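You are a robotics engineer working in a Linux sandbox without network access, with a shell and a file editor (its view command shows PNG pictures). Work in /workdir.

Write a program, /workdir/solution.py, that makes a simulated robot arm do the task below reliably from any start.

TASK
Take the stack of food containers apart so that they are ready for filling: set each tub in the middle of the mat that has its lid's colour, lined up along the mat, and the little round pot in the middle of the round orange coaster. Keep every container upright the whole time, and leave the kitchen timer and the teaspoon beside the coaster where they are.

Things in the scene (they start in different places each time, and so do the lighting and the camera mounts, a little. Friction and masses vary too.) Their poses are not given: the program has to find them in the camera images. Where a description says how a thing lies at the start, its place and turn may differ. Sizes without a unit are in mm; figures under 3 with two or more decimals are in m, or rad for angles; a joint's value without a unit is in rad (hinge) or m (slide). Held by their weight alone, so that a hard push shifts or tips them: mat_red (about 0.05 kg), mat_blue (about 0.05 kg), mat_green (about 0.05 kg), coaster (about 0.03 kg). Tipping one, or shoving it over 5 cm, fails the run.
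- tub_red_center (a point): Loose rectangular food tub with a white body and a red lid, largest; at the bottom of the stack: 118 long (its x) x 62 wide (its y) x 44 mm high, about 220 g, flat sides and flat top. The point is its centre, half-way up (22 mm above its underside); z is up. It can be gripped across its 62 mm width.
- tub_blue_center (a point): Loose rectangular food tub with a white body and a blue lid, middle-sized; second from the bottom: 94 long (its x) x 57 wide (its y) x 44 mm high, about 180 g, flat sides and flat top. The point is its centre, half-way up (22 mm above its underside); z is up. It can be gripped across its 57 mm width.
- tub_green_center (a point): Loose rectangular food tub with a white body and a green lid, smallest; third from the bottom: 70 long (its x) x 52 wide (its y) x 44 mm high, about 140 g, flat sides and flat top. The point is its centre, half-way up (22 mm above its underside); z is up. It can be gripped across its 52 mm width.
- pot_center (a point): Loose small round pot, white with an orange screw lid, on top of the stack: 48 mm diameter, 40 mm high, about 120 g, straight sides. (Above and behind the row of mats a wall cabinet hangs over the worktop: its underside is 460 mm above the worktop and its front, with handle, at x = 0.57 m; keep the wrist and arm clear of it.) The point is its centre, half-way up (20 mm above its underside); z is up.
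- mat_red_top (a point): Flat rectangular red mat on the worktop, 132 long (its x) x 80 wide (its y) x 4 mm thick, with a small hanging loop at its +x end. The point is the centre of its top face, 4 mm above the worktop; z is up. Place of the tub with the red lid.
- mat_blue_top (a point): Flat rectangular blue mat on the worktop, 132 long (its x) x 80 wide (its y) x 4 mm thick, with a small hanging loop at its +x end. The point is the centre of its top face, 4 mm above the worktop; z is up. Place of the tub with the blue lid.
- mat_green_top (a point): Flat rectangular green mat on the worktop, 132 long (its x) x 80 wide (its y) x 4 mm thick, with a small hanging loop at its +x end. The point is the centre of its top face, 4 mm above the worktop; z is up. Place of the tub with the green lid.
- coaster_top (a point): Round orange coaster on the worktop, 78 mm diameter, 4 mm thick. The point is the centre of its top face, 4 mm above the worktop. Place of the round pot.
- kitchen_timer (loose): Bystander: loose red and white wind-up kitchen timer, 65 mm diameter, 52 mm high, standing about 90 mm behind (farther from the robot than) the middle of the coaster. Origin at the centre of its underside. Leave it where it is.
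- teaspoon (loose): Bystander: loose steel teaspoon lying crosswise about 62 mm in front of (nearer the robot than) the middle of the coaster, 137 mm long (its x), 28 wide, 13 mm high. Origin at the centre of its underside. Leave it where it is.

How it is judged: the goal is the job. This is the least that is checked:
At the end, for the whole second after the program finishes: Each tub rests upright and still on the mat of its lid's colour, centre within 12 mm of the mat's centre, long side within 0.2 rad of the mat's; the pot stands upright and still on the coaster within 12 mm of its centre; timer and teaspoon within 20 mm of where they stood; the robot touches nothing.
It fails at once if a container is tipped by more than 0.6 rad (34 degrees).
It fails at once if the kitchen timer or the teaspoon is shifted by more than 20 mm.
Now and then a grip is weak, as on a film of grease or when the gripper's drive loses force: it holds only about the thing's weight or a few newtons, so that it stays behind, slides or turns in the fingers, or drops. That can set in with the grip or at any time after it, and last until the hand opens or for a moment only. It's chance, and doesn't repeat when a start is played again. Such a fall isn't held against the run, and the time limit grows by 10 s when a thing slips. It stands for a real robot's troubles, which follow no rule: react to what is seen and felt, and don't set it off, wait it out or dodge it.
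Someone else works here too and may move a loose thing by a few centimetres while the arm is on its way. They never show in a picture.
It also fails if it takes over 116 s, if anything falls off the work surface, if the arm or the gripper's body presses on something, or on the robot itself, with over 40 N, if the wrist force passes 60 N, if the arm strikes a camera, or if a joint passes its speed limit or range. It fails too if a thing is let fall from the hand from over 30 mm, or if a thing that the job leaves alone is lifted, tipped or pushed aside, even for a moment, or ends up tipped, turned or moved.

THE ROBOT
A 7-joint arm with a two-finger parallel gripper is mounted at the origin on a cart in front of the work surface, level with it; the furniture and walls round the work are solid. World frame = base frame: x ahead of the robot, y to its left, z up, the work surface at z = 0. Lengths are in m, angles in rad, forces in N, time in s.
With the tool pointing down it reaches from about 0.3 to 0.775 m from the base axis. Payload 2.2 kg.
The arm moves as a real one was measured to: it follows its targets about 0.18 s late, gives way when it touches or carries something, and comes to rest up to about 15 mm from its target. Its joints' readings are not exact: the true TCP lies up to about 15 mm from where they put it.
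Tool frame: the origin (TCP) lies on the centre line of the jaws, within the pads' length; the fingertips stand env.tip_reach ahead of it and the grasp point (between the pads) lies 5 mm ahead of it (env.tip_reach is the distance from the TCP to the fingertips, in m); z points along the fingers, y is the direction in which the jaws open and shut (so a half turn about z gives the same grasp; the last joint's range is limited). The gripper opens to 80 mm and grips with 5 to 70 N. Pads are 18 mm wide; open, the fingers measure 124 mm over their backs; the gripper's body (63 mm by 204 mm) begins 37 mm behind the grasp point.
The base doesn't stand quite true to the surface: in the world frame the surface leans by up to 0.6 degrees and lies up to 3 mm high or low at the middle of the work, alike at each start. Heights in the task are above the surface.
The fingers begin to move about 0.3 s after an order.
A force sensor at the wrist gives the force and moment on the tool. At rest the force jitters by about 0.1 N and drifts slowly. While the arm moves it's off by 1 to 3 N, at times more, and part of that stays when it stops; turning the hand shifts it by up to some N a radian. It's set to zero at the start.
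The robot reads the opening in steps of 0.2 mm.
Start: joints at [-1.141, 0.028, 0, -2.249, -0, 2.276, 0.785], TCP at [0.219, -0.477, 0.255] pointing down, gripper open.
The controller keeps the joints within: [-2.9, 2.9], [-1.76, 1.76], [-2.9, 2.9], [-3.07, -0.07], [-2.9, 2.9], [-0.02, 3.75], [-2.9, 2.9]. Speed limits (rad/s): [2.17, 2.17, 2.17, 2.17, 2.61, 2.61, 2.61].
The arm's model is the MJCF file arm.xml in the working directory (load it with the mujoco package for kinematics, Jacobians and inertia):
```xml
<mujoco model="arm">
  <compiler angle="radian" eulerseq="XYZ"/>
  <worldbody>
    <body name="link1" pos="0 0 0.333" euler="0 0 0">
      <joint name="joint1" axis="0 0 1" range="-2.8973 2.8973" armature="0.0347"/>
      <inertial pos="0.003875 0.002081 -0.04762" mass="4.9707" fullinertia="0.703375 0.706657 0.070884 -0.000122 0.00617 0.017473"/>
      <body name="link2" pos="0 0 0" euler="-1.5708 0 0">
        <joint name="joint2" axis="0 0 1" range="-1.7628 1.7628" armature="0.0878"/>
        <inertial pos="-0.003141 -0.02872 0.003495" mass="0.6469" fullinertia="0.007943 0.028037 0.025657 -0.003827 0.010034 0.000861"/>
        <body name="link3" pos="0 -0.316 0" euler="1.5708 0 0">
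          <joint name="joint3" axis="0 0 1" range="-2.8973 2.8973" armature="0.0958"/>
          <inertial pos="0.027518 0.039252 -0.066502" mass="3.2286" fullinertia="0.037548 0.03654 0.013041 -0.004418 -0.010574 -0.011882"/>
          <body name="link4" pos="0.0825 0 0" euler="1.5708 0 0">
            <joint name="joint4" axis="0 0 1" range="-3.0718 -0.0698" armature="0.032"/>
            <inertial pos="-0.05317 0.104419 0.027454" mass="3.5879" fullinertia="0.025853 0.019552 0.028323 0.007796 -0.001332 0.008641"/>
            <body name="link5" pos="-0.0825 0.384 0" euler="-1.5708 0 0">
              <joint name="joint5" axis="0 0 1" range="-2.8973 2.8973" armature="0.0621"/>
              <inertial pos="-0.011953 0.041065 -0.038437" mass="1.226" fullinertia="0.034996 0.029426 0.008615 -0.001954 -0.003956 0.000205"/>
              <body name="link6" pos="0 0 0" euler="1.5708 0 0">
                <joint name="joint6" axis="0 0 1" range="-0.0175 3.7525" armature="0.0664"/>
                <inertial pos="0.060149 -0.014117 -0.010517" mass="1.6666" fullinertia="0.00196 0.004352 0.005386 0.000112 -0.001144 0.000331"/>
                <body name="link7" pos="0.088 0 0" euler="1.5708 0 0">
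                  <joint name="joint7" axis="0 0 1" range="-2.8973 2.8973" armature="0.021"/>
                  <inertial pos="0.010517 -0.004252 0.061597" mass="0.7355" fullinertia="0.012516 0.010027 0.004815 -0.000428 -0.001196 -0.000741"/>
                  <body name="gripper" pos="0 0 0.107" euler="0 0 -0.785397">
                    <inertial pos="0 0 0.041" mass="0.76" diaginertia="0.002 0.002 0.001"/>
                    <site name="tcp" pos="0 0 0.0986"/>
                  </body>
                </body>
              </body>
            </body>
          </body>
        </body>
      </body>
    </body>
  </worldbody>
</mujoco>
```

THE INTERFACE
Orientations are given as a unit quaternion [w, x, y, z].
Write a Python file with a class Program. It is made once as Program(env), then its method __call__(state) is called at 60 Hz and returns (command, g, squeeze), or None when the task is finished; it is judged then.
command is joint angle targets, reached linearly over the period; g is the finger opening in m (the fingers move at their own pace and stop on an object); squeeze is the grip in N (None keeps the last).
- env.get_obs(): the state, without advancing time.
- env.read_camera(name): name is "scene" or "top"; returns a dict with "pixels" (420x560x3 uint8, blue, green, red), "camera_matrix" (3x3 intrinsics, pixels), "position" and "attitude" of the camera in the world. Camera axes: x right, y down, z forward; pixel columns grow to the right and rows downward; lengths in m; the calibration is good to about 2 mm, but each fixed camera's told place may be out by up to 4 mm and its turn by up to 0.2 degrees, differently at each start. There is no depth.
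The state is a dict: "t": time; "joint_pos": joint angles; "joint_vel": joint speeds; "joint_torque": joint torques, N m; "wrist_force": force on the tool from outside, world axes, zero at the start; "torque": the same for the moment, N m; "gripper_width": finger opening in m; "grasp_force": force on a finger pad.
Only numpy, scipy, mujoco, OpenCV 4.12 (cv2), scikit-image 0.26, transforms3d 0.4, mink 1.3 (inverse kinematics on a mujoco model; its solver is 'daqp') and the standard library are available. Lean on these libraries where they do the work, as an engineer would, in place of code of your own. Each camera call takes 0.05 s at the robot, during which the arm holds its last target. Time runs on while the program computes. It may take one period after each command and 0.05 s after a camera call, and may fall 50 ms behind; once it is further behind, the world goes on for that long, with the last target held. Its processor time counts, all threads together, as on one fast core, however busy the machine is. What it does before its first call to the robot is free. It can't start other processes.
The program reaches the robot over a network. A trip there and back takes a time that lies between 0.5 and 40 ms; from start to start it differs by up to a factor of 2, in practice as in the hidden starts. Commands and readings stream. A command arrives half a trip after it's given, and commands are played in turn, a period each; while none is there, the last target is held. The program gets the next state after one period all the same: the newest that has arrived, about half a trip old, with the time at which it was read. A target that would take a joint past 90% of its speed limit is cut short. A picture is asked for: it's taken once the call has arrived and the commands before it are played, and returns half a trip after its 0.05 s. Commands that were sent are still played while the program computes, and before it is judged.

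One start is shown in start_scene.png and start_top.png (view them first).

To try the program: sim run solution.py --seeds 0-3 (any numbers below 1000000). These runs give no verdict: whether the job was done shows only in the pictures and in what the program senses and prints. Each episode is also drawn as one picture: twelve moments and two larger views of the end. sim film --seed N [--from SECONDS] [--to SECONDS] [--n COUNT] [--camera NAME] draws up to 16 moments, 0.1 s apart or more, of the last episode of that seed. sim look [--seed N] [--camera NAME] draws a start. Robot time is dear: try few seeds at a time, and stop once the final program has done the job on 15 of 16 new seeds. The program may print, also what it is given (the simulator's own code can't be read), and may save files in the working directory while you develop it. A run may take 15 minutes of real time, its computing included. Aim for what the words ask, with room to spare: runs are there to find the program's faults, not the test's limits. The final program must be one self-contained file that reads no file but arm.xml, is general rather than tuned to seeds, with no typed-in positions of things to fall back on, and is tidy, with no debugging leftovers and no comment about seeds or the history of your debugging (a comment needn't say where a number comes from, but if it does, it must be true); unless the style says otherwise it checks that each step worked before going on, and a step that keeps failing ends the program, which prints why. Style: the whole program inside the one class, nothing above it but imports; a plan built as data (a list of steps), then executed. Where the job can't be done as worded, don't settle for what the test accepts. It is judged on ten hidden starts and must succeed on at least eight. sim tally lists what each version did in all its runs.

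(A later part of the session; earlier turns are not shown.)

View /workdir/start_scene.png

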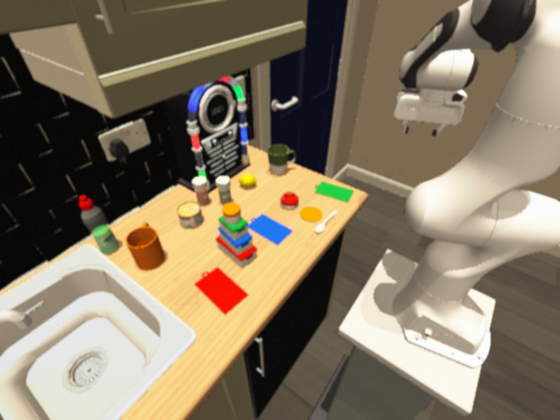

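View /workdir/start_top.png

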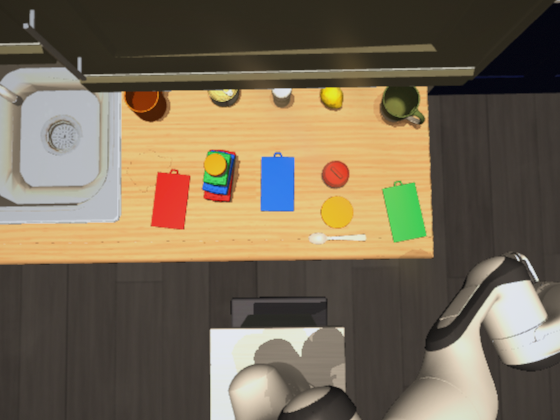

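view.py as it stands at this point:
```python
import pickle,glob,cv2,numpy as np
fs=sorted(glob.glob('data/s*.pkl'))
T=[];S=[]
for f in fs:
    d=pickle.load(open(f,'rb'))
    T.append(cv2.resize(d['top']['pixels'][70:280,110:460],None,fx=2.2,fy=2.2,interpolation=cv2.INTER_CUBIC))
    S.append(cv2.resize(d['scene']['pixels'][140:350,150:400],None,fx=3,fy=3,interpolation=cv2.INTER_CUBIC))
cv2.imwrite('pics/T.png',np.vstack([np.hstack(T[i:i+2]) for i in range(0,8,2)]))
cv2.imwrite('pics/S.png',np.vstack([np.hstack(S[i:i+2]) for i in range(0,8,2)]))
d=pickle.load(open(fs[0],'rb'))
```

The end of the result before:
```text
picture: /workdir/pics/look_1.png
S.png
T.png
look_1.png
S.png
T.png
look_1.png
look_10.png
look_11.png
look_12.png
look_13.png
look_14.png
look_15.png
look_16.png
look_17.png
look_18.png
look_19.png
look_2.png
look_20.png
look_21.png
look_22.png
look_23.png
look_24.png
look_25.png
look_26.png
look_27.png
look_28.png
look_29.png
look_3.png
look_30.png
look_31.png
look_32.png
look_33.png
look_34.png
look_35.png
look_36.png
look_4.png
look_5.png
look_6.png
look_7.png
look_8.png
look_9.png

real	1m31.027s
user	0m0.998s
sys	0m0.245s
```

```bash
cd /workdir; cat > v2.py <<'E'
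import cv2,numpy as np
T=[]
for i in range(1,37):
    im=cv2.imread(f'pics/look_{i}.png')
    if i==1: print(im.shape)
    im=cv2.resize(im,(560,420))
    c=cv2.resize(im[70:275,110:460],None,fx=1.25,fy=1.25,interpolation=cv2.INTER_CUBIC)
    cv2.putText(c,str(i+9),(5,20),0,.7,(255,255,255),2)
    T.append(c)
cv2.imwrite('pics/T.png',np.vstack([np.hstack(T[i:i+4]) for i in range(0,36,4)]))
E
python v2.py
```

View /workdir/pics/T.png

```text
(420, 560, 3)
```

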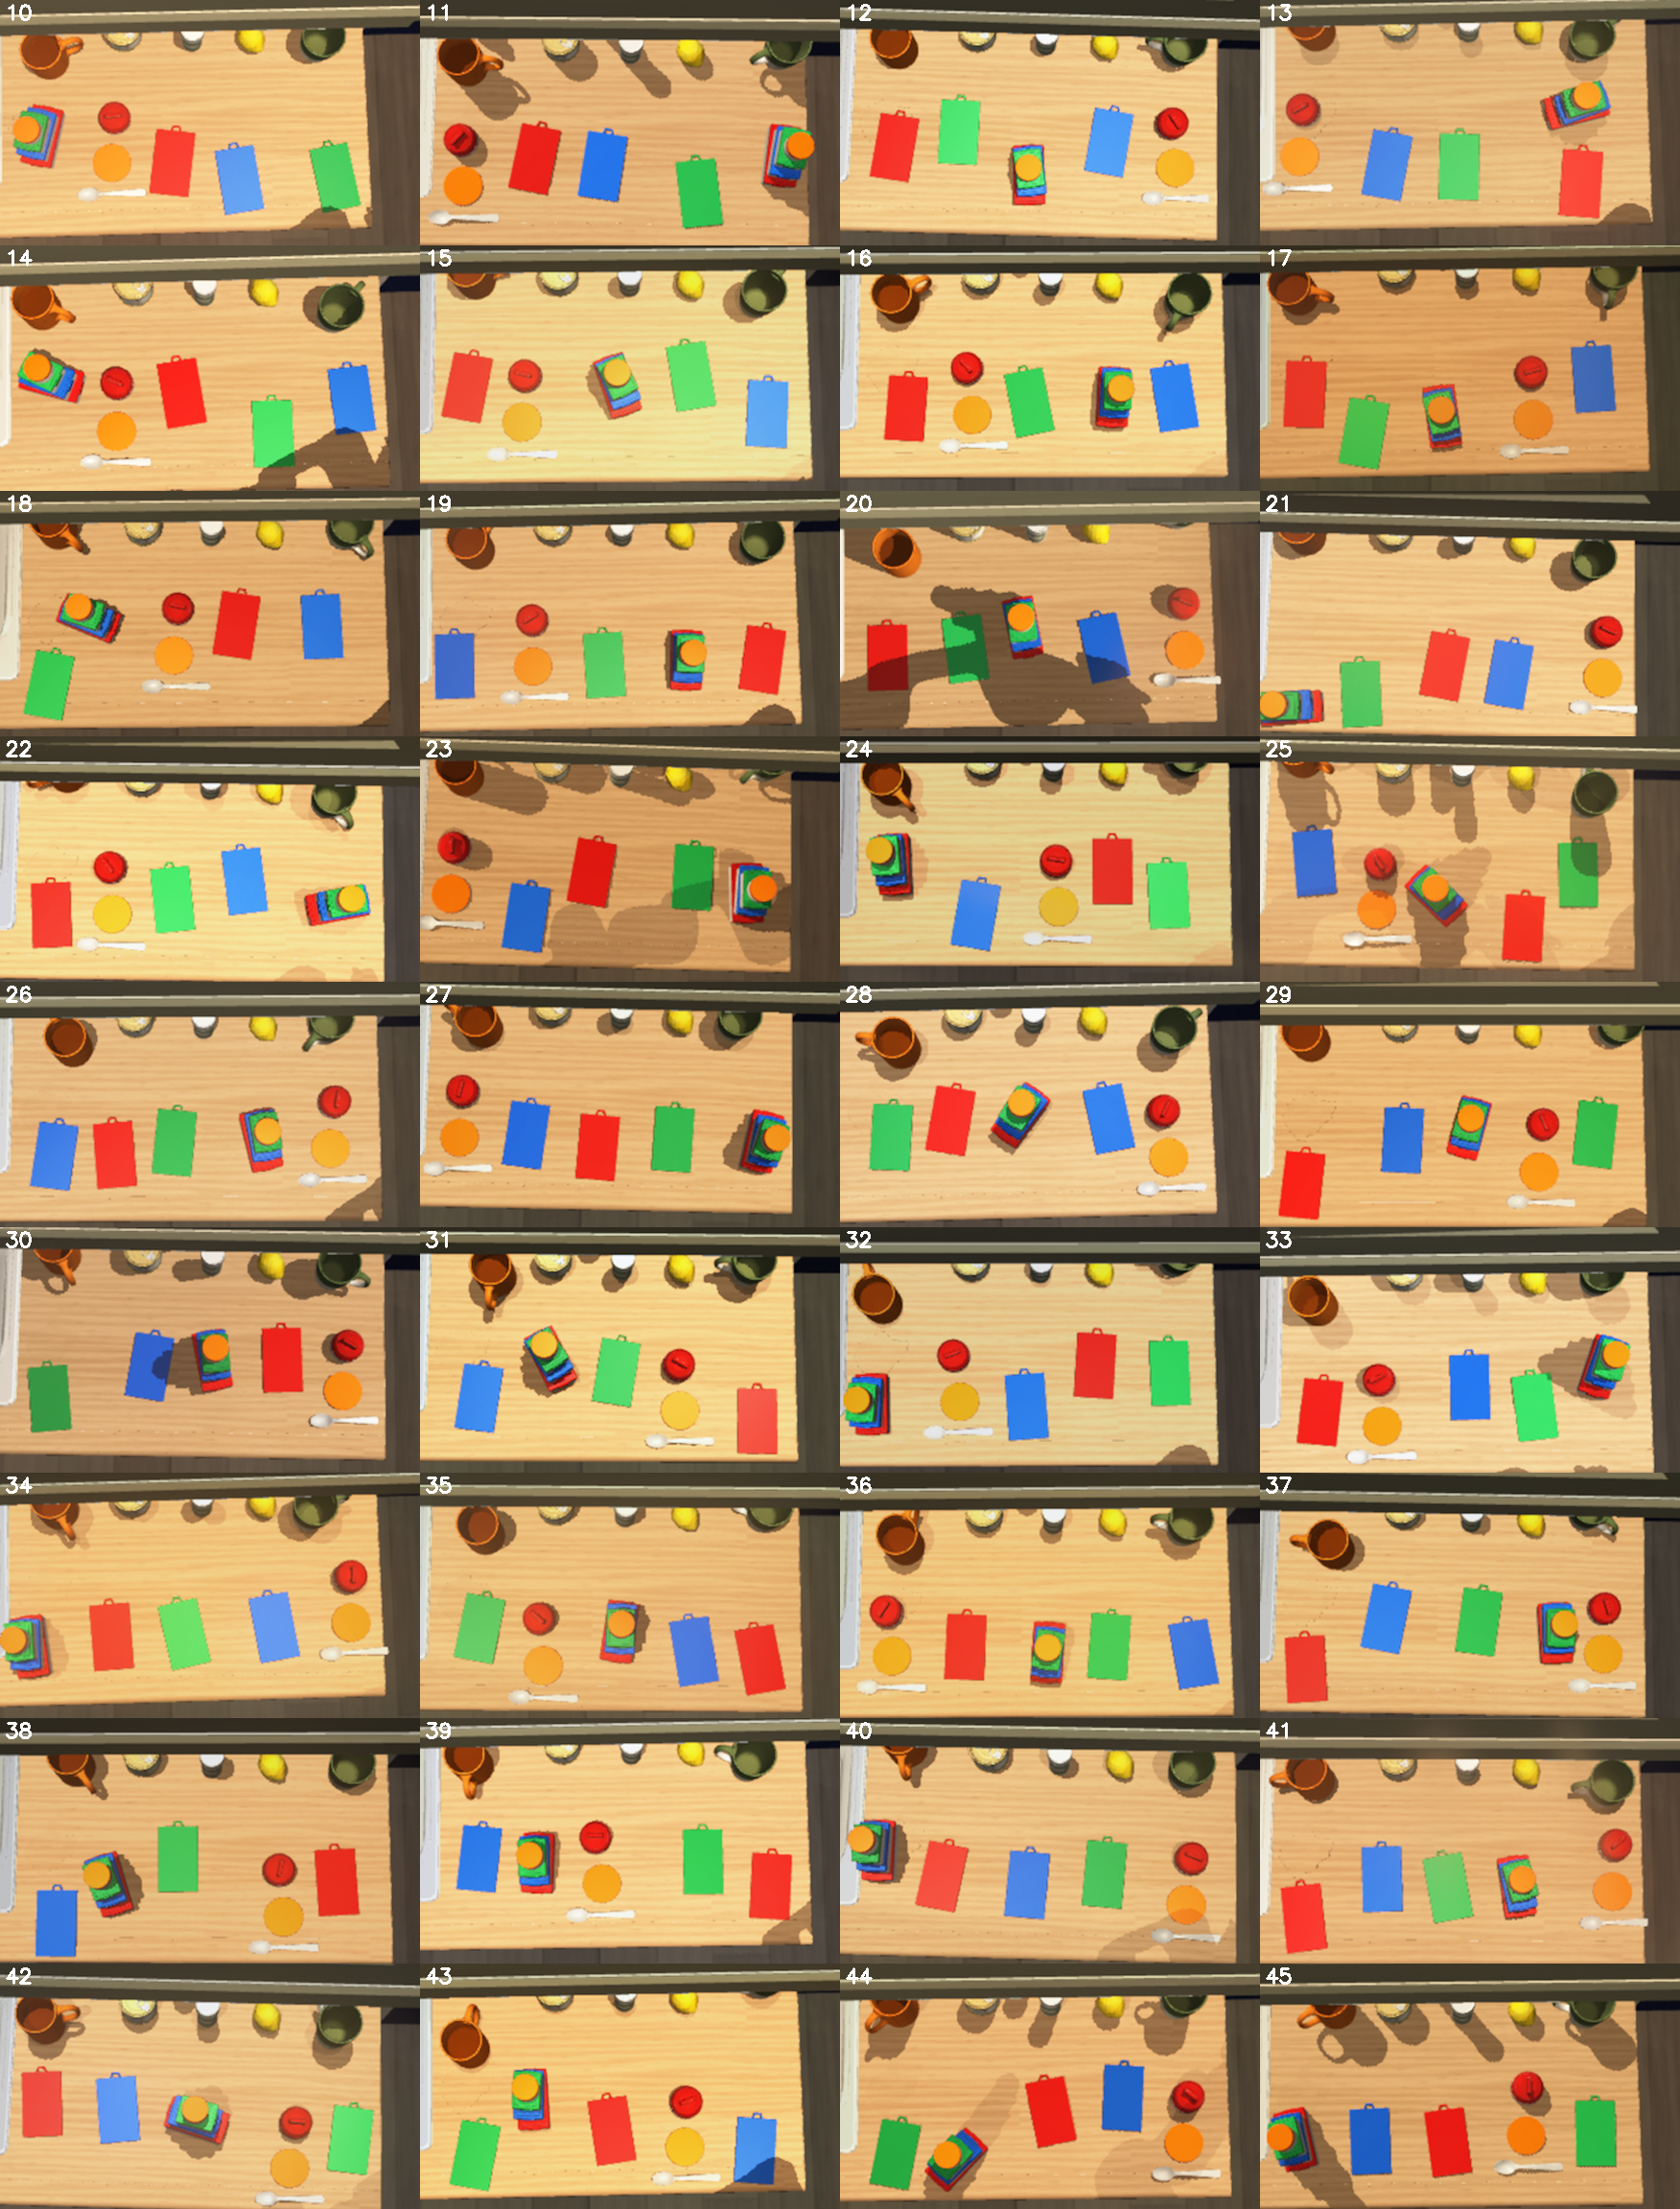

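```bash
cd /workdir; cat > probe.py <<'E'
import numpy as np, pickle, time, os, glob, mujoco, mink
from scipy.spatial.transform import Rotation as Rot
class Program:
    def __init__(self, env):
        self.env=env
        self.m=mujoco.MjModel.from_xml_path('arm.xml'); self.d=mujoco.MjData(self.m)
        self.cfg=mink.Configuration(self.m)
        self.task=mink.FrameTask('tcp','site',1.0,0.5)
        self.post=mink.PostureTask(self.m,[0,0,0.3,0,0,0,0]); self.post.set_target(np.zeros(7))
        self.s=env.get_obs(); self.q=self.s['joint_pos'].copy(); self.g=0.08
        self.log=[];self.shots=[]
        self.gen=self.run()
    def fk(self,q):
        self.d.qpos[:]=q; mujoco.mj_kinematics(self.m,self.d); return self.d.site_xpos[0].copy(), self.d.site_xmat[0].reshape(3,3).copy()
    def R(self,yaw,pitch):
        return Rot.from_euler('ZYX',[yaw,-pitch,np.pi]).as_matrix()
    def ik(self,p,R):
        self.cfg.update(self.q)
        self.task.set_target(mink.SE3.from_rotation_and_translation(mink.SO3.from_matrix(R),p))
        for i in range(2):
            v=mink.solve_ik(self.cfg,[self.task,self.post],1.0,'daqp',1e-6)
            self.cfg.integrate_inplace(v,1.0)
        return self.cfg.q.copy()
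    def move(self,x,T):
        a=self.x.copy(); x=np.array(x,float); n=int(T*60)
        for i in range(1,n+1):
            u=i/n; u=u**3*(10-15*u+6*u*u)
            self.x=a+(x-a)*u
            self.q=self.ik(self.x[:3],self.R(*self.x[3:]))
            yield
    def shot(self):
        for i in range(50): yield
        d={n:self.env.read_camera(n) for n in ("scene","top")}
        d['obs']=self.s; d['x']=self.x.copy(); self.shots.append(d)
        p,R=self.fk(self.s['joint_pos'])
        print(round(self.s['t'],2),self.x,np.round((p-self.x[:3])*1e3,1),np.round((self.s['joint_pos']-self.q)*1e3,1),np.round(self.s['wrist_force'],2))
    def run(self):
        p,R=self.fk(self.q); self.x=np.array([*p,np.arctan2(R[1,0],R[0,0]),0])
        yield from self.shot()
        for x,T in [([.40,-.3,.23,0,0],1.5),([.40,-.3,.10,0,0],1),([.40,-.1,.10,0,0],1),([.40,-.1,.10,-1.1,0],1.2),([.40,-.1,.10,1.1,0],2),([.40,-.1,.15,0,.9],2),([.40,0.05,.06,0,0],2),([.40,0.05,.23,0,0],1),([.40,0.3,.23,0,0],1.5)]:
            yield from self.move(x,T); yield from self.shot()
        self.g=0.0
        yield from self.shot(); yield from self.shot()
        self.g=0.08
        yield from self.shot(); yield from self.shot()
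        pickle.dump((self.shots,self.log),open('data/probe%d.pkl'%os.getpid(),'wb'))
    def __call__(self,s):
        self.s=s
        try: next(self.gen)
        except StopIteration: return None
        self.log.append((s,self.q.copy(),self.g))
        return self.q,self.g,20
E
sim run probe.py --seeds 0; ls data
```

```text
seed 0: ran (27.59 s)
  peaks (forces smoothed over 0.04 s; joint_speed as a share of its limit): {'wrist_N': 2.02, 'joint_speed': 0.93}
  printed:
    0.83 [ 0.21844817 -0.47655454  0.25407488 -1.1410101   0.        ] [-0.2  0.4 -0.5] [ 0.   0.  -0.  -1.1  0.   0.  -0. ] [-0.15 -0.29  0.06]
    3.27 [ 0.4  -0.3   0.23  0.    0.  ] [ 0.5  3.2 -0.3] [  0.2   1.7   5.4   4.5   0.  -15.7  24.3] [-2.31 -0.96 -0.14]
    5.2 [ 0.4 -0.3  0.1  0.   0. ] [-2.7  5.8 -4.8] [ 0.2  3.6  5.4 -9.   0.  -0.5 24. ] [-2.73 -0.89 -0.18]
    7.14 [ 0.4 -0.1  0.1  0.   0. ] [ 3.   2.4 -6. ] [  5.4  26.7   1.8  20.6   0.  -12.  -12.7] [-2.52 -0.8   0.05]
    9.28 [ 0.4 -0.1  0.1 -1.1  0. ] [ 2.9  2.3 -6.1] [  5.4  26.8   1.6  20.4   0.  -12.  -15.7] [-0.19  0.19 -0.01]
    12.21 [ 0.4 -0.1  0.1  1.1  0. ] [ 2.9  2.3 -6.1] [  5.4  26.8   1.6  20.4   0.  -11.7  24.9] [-2.72 -3.41  0.  ]
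    15.14 [ 0.4  -0.1   0.15  0.    0.9 ] [ 3.1  3.4 -6.9] [ 12.6  31.1   1.6  22.9 -22.3  20.   33.7] [-1.68 -0.92 -1.74]
    18.07 [0.4  0.05 0.06 0.   0.  ] [ 1.3  2.  -1.4] [  4.2   7.1   2.6   0.4  24.7  16.2 -29.3] [-2.3  -0.92  0.14]
    20.02 [0.4  0.05 0.23 0.   0.  ] [ 0.5  4.4 -1.7] [  4.2   2.6   2.6  -5.4  23.1  17.6 -26.3] [-2.53 -0.84 -0.19]
    22.45 [0.4  0.3  0.23 0.   0.  ] [-4.4 -1.2 -4.6] [ -2.9  -7.3   3.  -26.   21.4  28.7 -29.5] [-2.52 -0.75  0.12]
    23.38 [0.4  0.3  0.23 0.   0.  ] [-4.4 -1.2 -4.6] [ -2.9  -7.3   3.  -25.9  21.4  28.7 -29.5] [-2.46 -0.89  0.  ]
    24.32 [0.4  0.3  0.23 0.   0.  ] [-4.4 -1.2 -4.6] [ -2.9  -7.3   3.  -25.9  21.4  28.7 -29.5] [-2.52 -0.82 -0.02]
    25.26 [0.4  0.3  0.23 0.   0.  ] [-4.4 -1.2 -4.6] [ -2.9  -7.3   3.  -25.9  21.4  28.7 -29.5] [-2.55 -0.83 -0.04]
    26.19 [0.4  0.3  0.23 0.   0.  ] [-4.4 -1.2 -4.6] [ -2.9  -7.3   3.  -25.9  21.4  28.7 -29.5] [-2.62 -0.83 -0.04]
seed 0 drawn, picture: /workdir/pics/film_9_0.png
1 run
probe1401.pkl
s0_920.pkl
s1_917.pkl
s2_916.pkl
s3_918.pkl
s4_957.pkl
s5_954.pkl
s6_960.pkl
s7_963.pkl
```

```bash
cd /workdir; cat > v3.py <<'E'
import pickle,glob,cv2,numpy as np,mujoco
shots,log=pickle.load(open(glob.glob('data/probe*.pkl')[0],'rb'))
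m=mujoco.MjModel.from_xml_path('arm.xml'); d=mujoco.MjData(m)
from scipy.spatial.transform import Rotation as Rot
def proj(c,P):
    R=Rot.from_quat(c['attitude'],scalar_first=True).as_matrix()
    x=(P-c['position'])@R; return (x/x[...,2:])@np.array(c['camera_matrix']).T[:,:2]
out=[]
for s in shots[:12]:
    d.qpos[:]=s['obs']['joint_pos'];mujoco.mj_kinematics(m,d);p=d.site_xpos[0];R=d.site_xmat[0].reshape(3,3)
    w=s['obs']['gripper_width']/2
    row=[]
    for n in('scene','top'):
        c=s[n];u=proj(c,p-R[:,2]*.03).astype(int)
        im=cv2.copyMakeBorder(c['pixels'],70,70,70,70,0)[u[1]+10:u[1]+130,u[0]+10:u[0]+130]
        im=cv2.resize(im,None,fx=4,fy=4,interpolation=cv2.INTER_CUBIC)
        for sg in(-1,1):
            v=(proj(c,p+R@[0,sg*w,.0136])-(u-60)+.5)*4
            cv2.circle(im,tuple(v.astype(int)),2,(255,0,255),-1)
        row.append(im)
    out.append(np.hstack(row))
cv2.imwrite('pics/T.png',np.vstack([np.hstack(out[i:i+2]) for i in range(0,6,2)]))
cv2.imwrite('pics/S.png',np.vstack([np.hstack(out[i:i+2]) for i in range(6,12,2)]))
t=np.array([l[0]['t'] for l in log]);q=np.array([l[0]['joint_pos'] for l in log]);c=np.array([l[1] for l in log]);v=np.array([l[0]['joint_vel'] for l in log])
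print(abs(v).max(0),t[abs(v).argmax(0)],abs(np.diff(c,axis=0)).max(0)*60)
try:
    import matplotlib; matplotlib.use('Agg'); import matplotlib.pyplot as plt
    f,a=plt.subplots(9,1,figsize=(16,18))
    for j in range(7): a[j].plot(t,c[:,j]);a[j].plot(t,q[:,j])
    a[7].plot(t,[l[0]['wrist_force'] for l in log]); a[8].plot(t,[l[0]['gripper_width'] for l in log]);a[8].plot(t,[l[2] for l in log])
    plt.tight_layout();plt.savefig('pics/P.png')
except Exception as e: print(e)
E
python v3.py
```

View /workdir/pics/T.png

View /workdir/pics/S.png

```text
[0.83801915 1.01377256 0.028707   0.51484244 2.36798329 1.06558221
 2.43232893] [ 6.0417 18.9    17.6417  5.975  13.725  18.8833 16.6083] [1.45016946e+01 3.25314351e+00 6.84064276e-03 6.89826875e+00
 3.16397796e+01 2.22472640e+00 2.46273856e+01]
No module named 'matplotlib'
```

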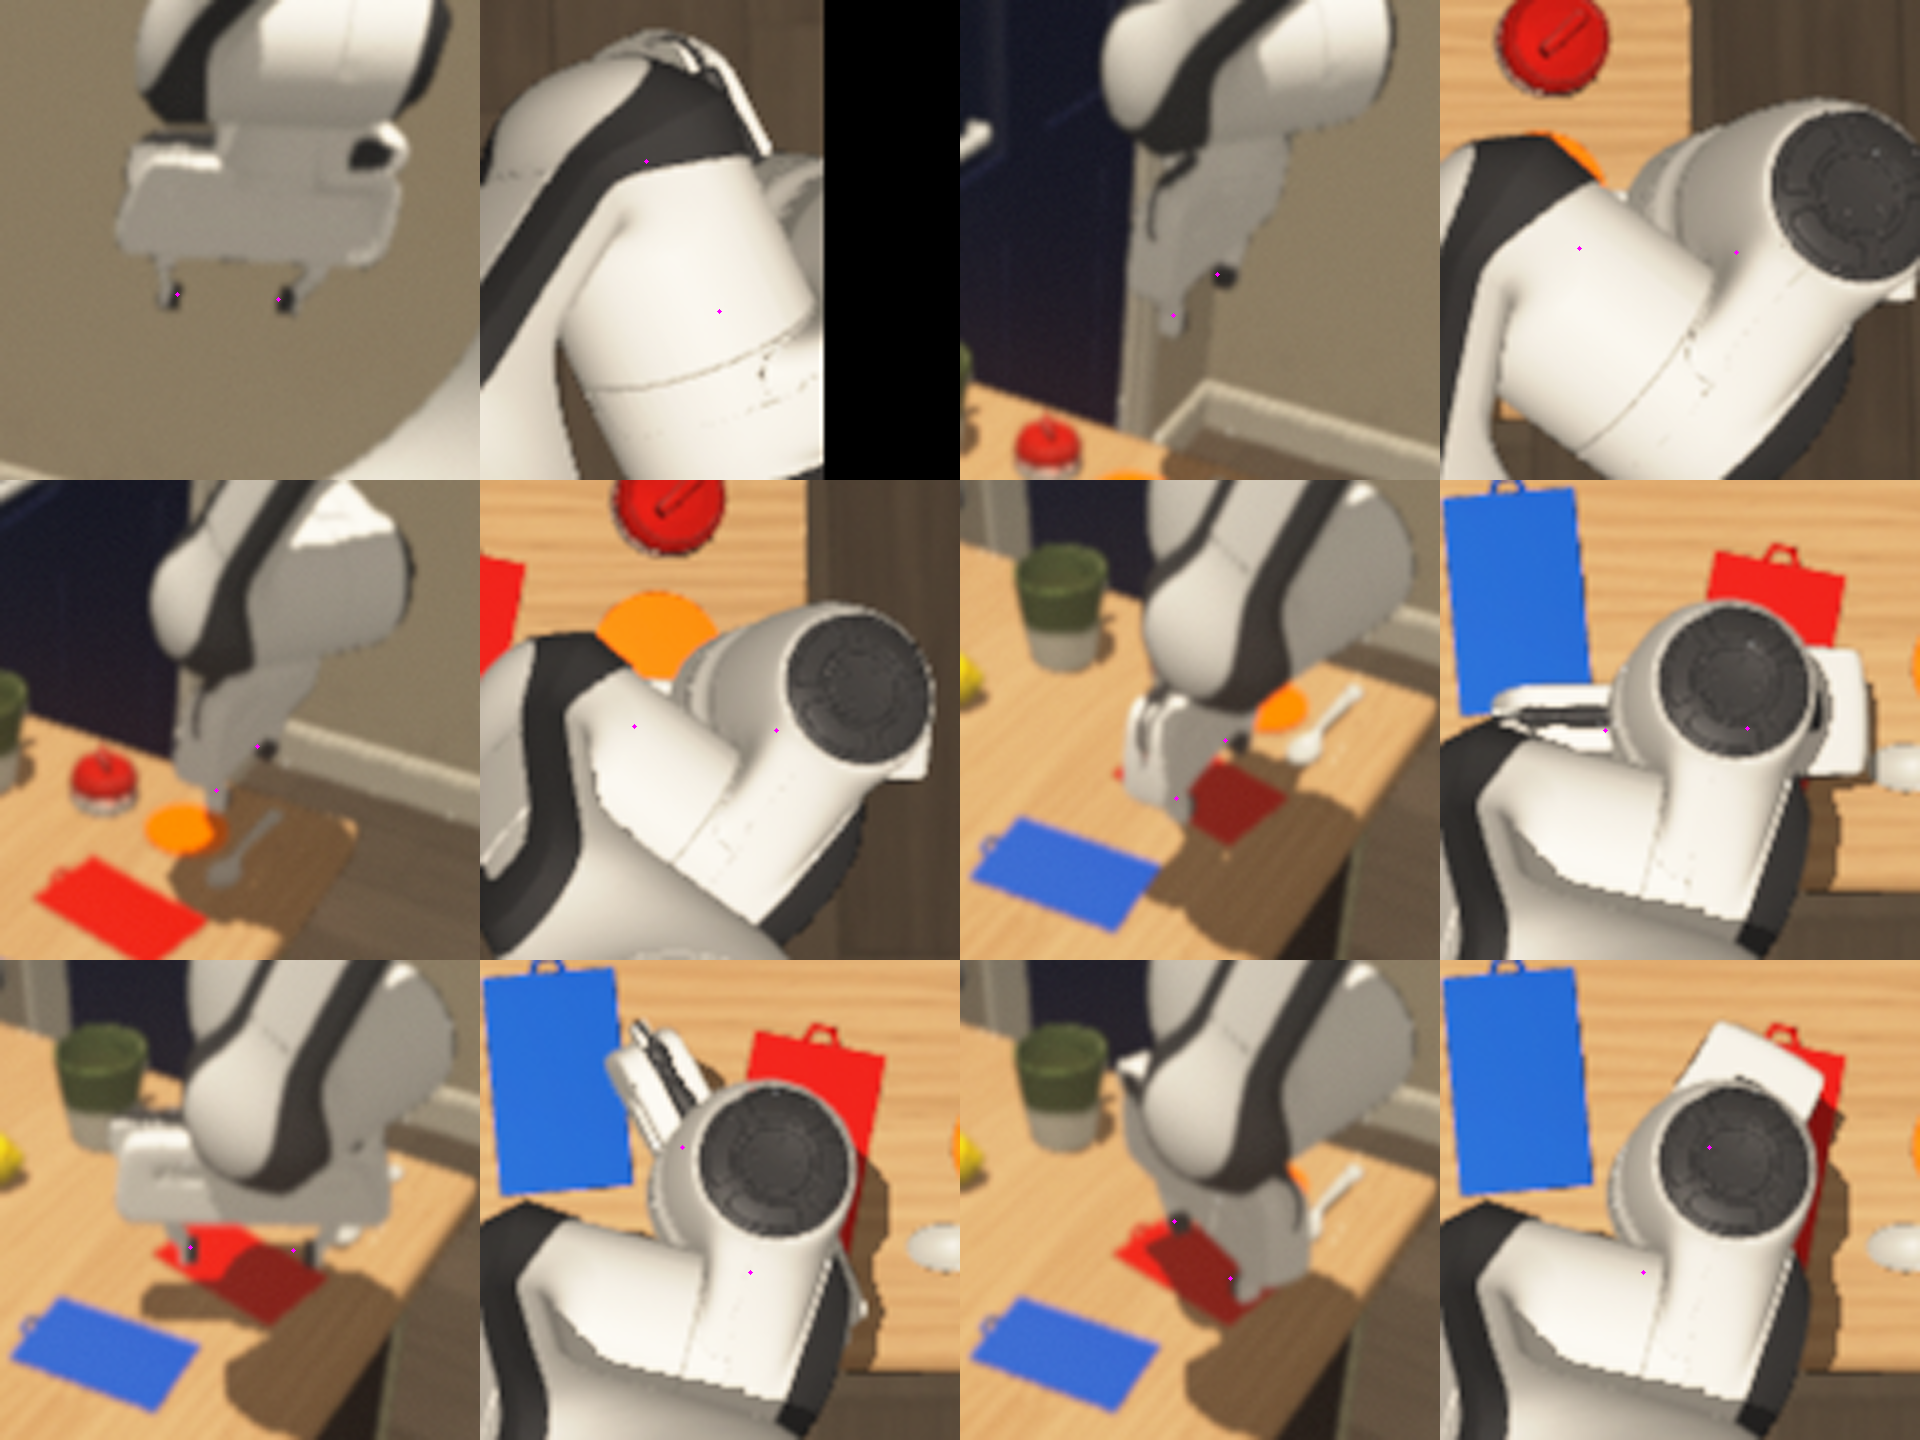

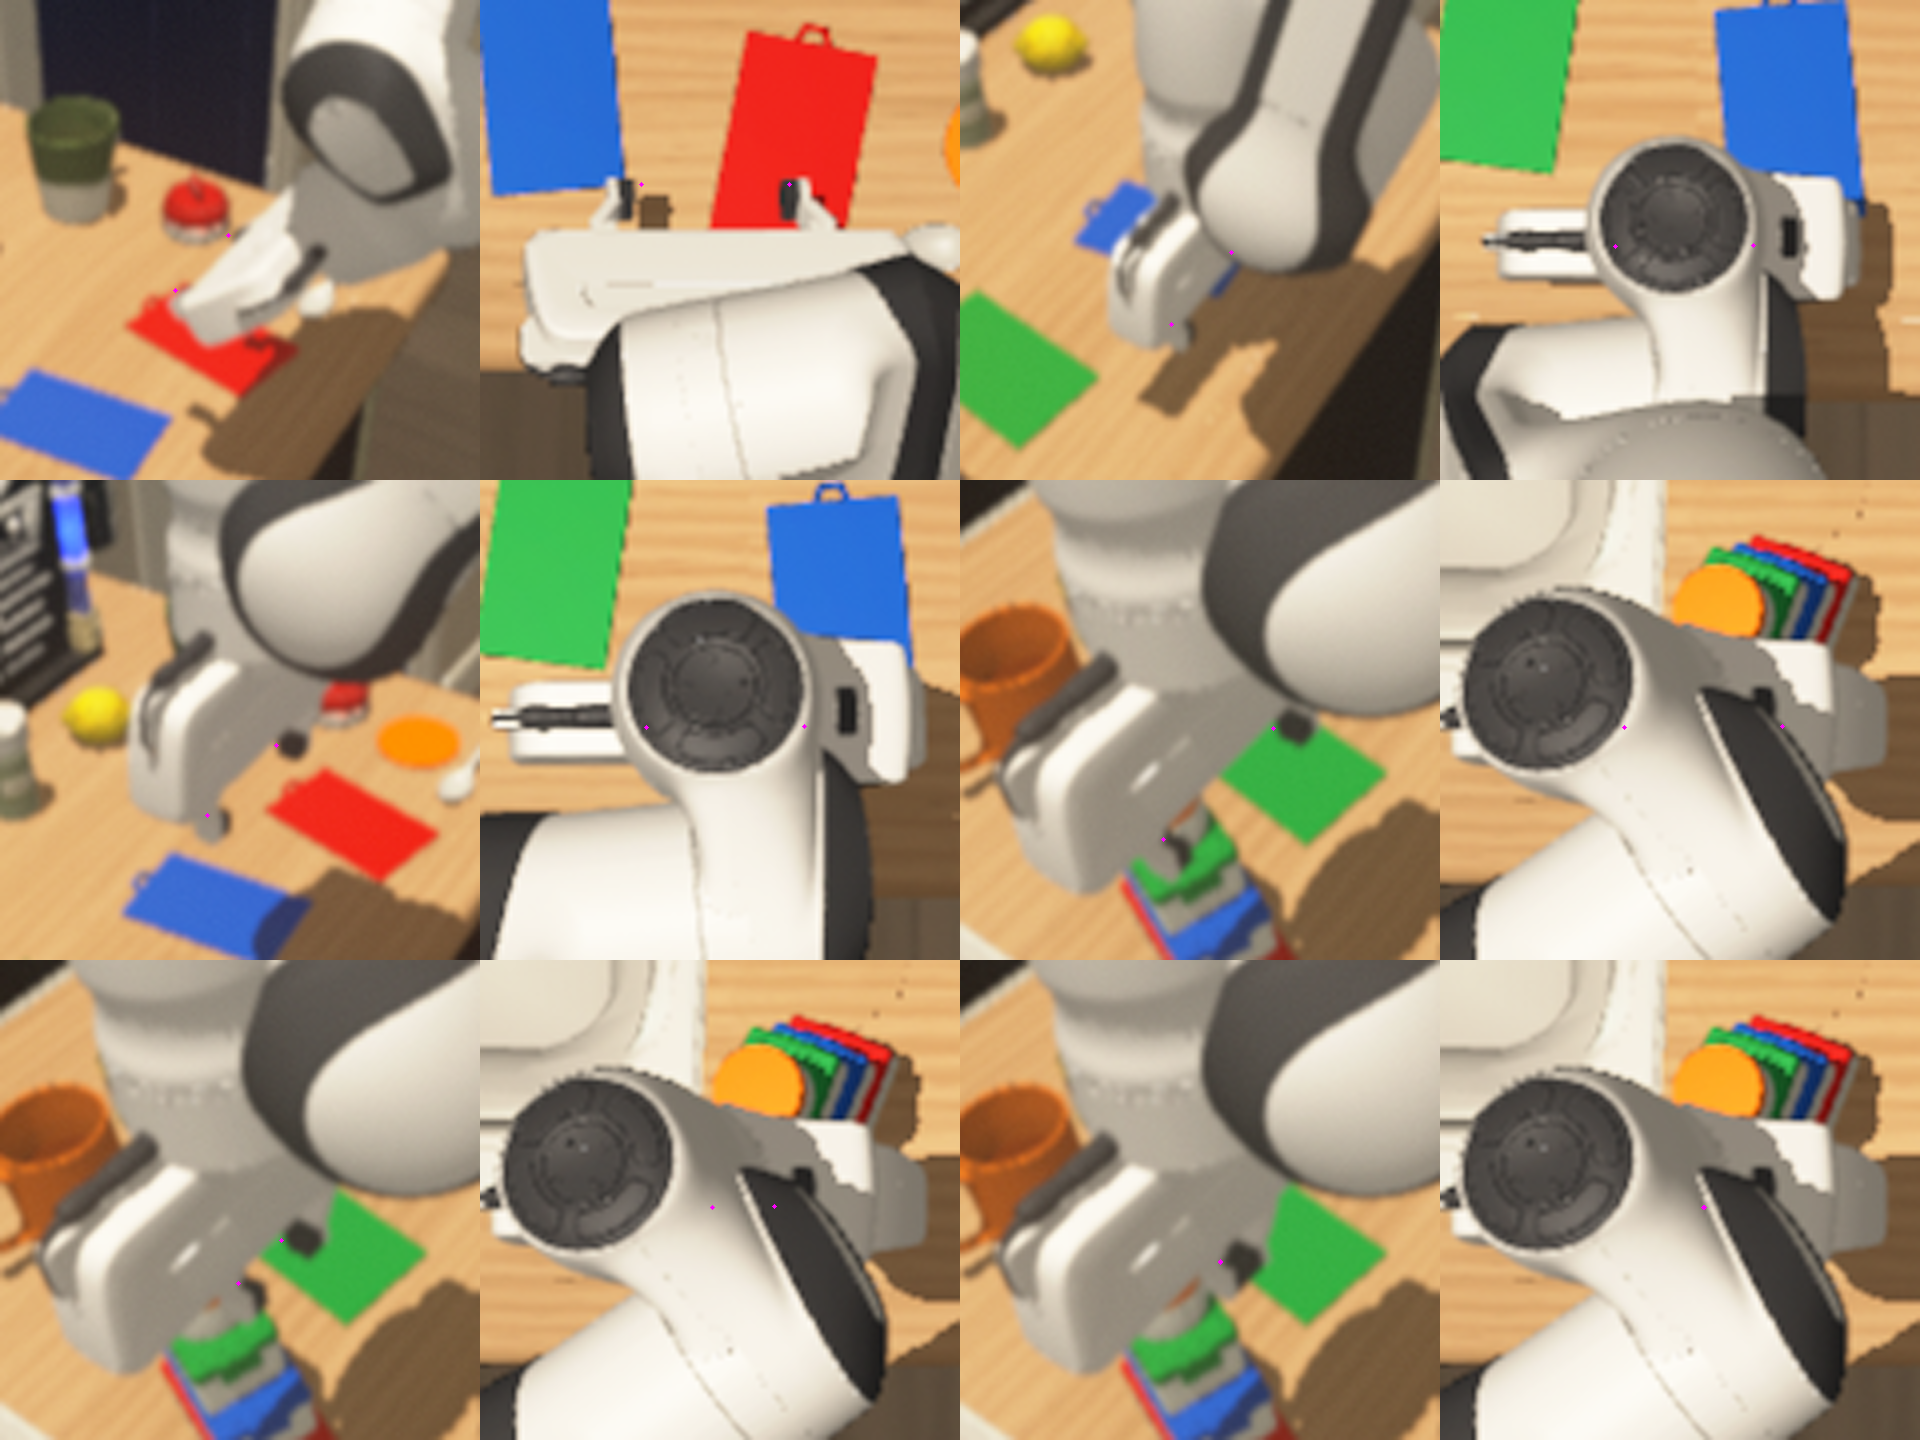

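```bash
cd /workdir; cat > plot.py <<'E'
import cv2,numpy as np
def plot(fn,t,panels,W=1600,H=170):
    out=[]
    cols=[(200,0,0),(0,140,0),(0,0,220),(0,160,200),(160,0,160),(120,120,0),(0,0,0)]
    for name,Y in panels:
        Y=np.array(Y,float).reshape(len(t),-1); im=np.full((H,W,3),255,np.uint8); lo,hi=Y.min(),Y.max()+1e-9
        X=((t-t[0])/(t[-1]-t[0])*(W-1))
        for s in range(int(t[0])+1,int(t[-1])+1):
            x=int((s-t[0])/(t[-1]-t[0])*(W-1)); cv2.line(im,(x,0),(x,H),(230,230,230)); cv2.putText(im,str(s),(x,H-3),0,.35,(90,90,90))
        y0=int(H-8-(0-lo)/(hi-lo)*(H-16)); cv2.line(im,(0,y0),(W,y0),(190,190,190))
        for k in range(Y.shape[1]):
            cv2.polylines(im,[np.c_[X,H-8-(Y[:,k]-lo)/(hi-lo)*(H-16)].astype(np.int32)],False,cols[k%7],1,cv2.LINE_AA)
        cv2.putText(im,f'{name} [{lo:.3f},{hi:.3f}]',(5,14),0,.5,(0,0,0)); im[-1]=0; out.append(im)
    cv2.imwrite(fn,np.vstack(out))
E
cat > v4.py <<'E'
import pickle,glob,cv2,numpy as np,mujoco
from plot import plot
np.set_printoptions(precision=3,suppress=True,linewidth=160)
shots,log=pickle.load(open(glob.glob('data/probe*.pkl')[0],'rb'))
t=np.array([l[0]['t'] for l in log]);q=np.array([l[0]['joint_pos'] for l in log]);c=np.array([l[1] for l in log]);v=np.array([l[0]['joint_vel'] for l in log]);tau=np.array([l[0]['joint_torque'] for l in log])
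m=mujoco.MjModel.from_xml_path('arm.xml'); d=mujoco.MjData(m)
g=[]
for a in q:
    d.qpos[:]=a;mujoco.mj_forward(m,d);g.append(d.qfrc_bias.copy())
plot('pics/P.png',t,[(f'j{j+1}',np.c_[c[:,j],q[:,j]]) for j in range(7)]+[('F',[l[0]['wrist_force'] for l in log]),('g',[[l[0]['gripper_width'],l[2]] for l in log]),('tau',tau-g)])
E
python v4.py
```

View /workdir/pics/P.png

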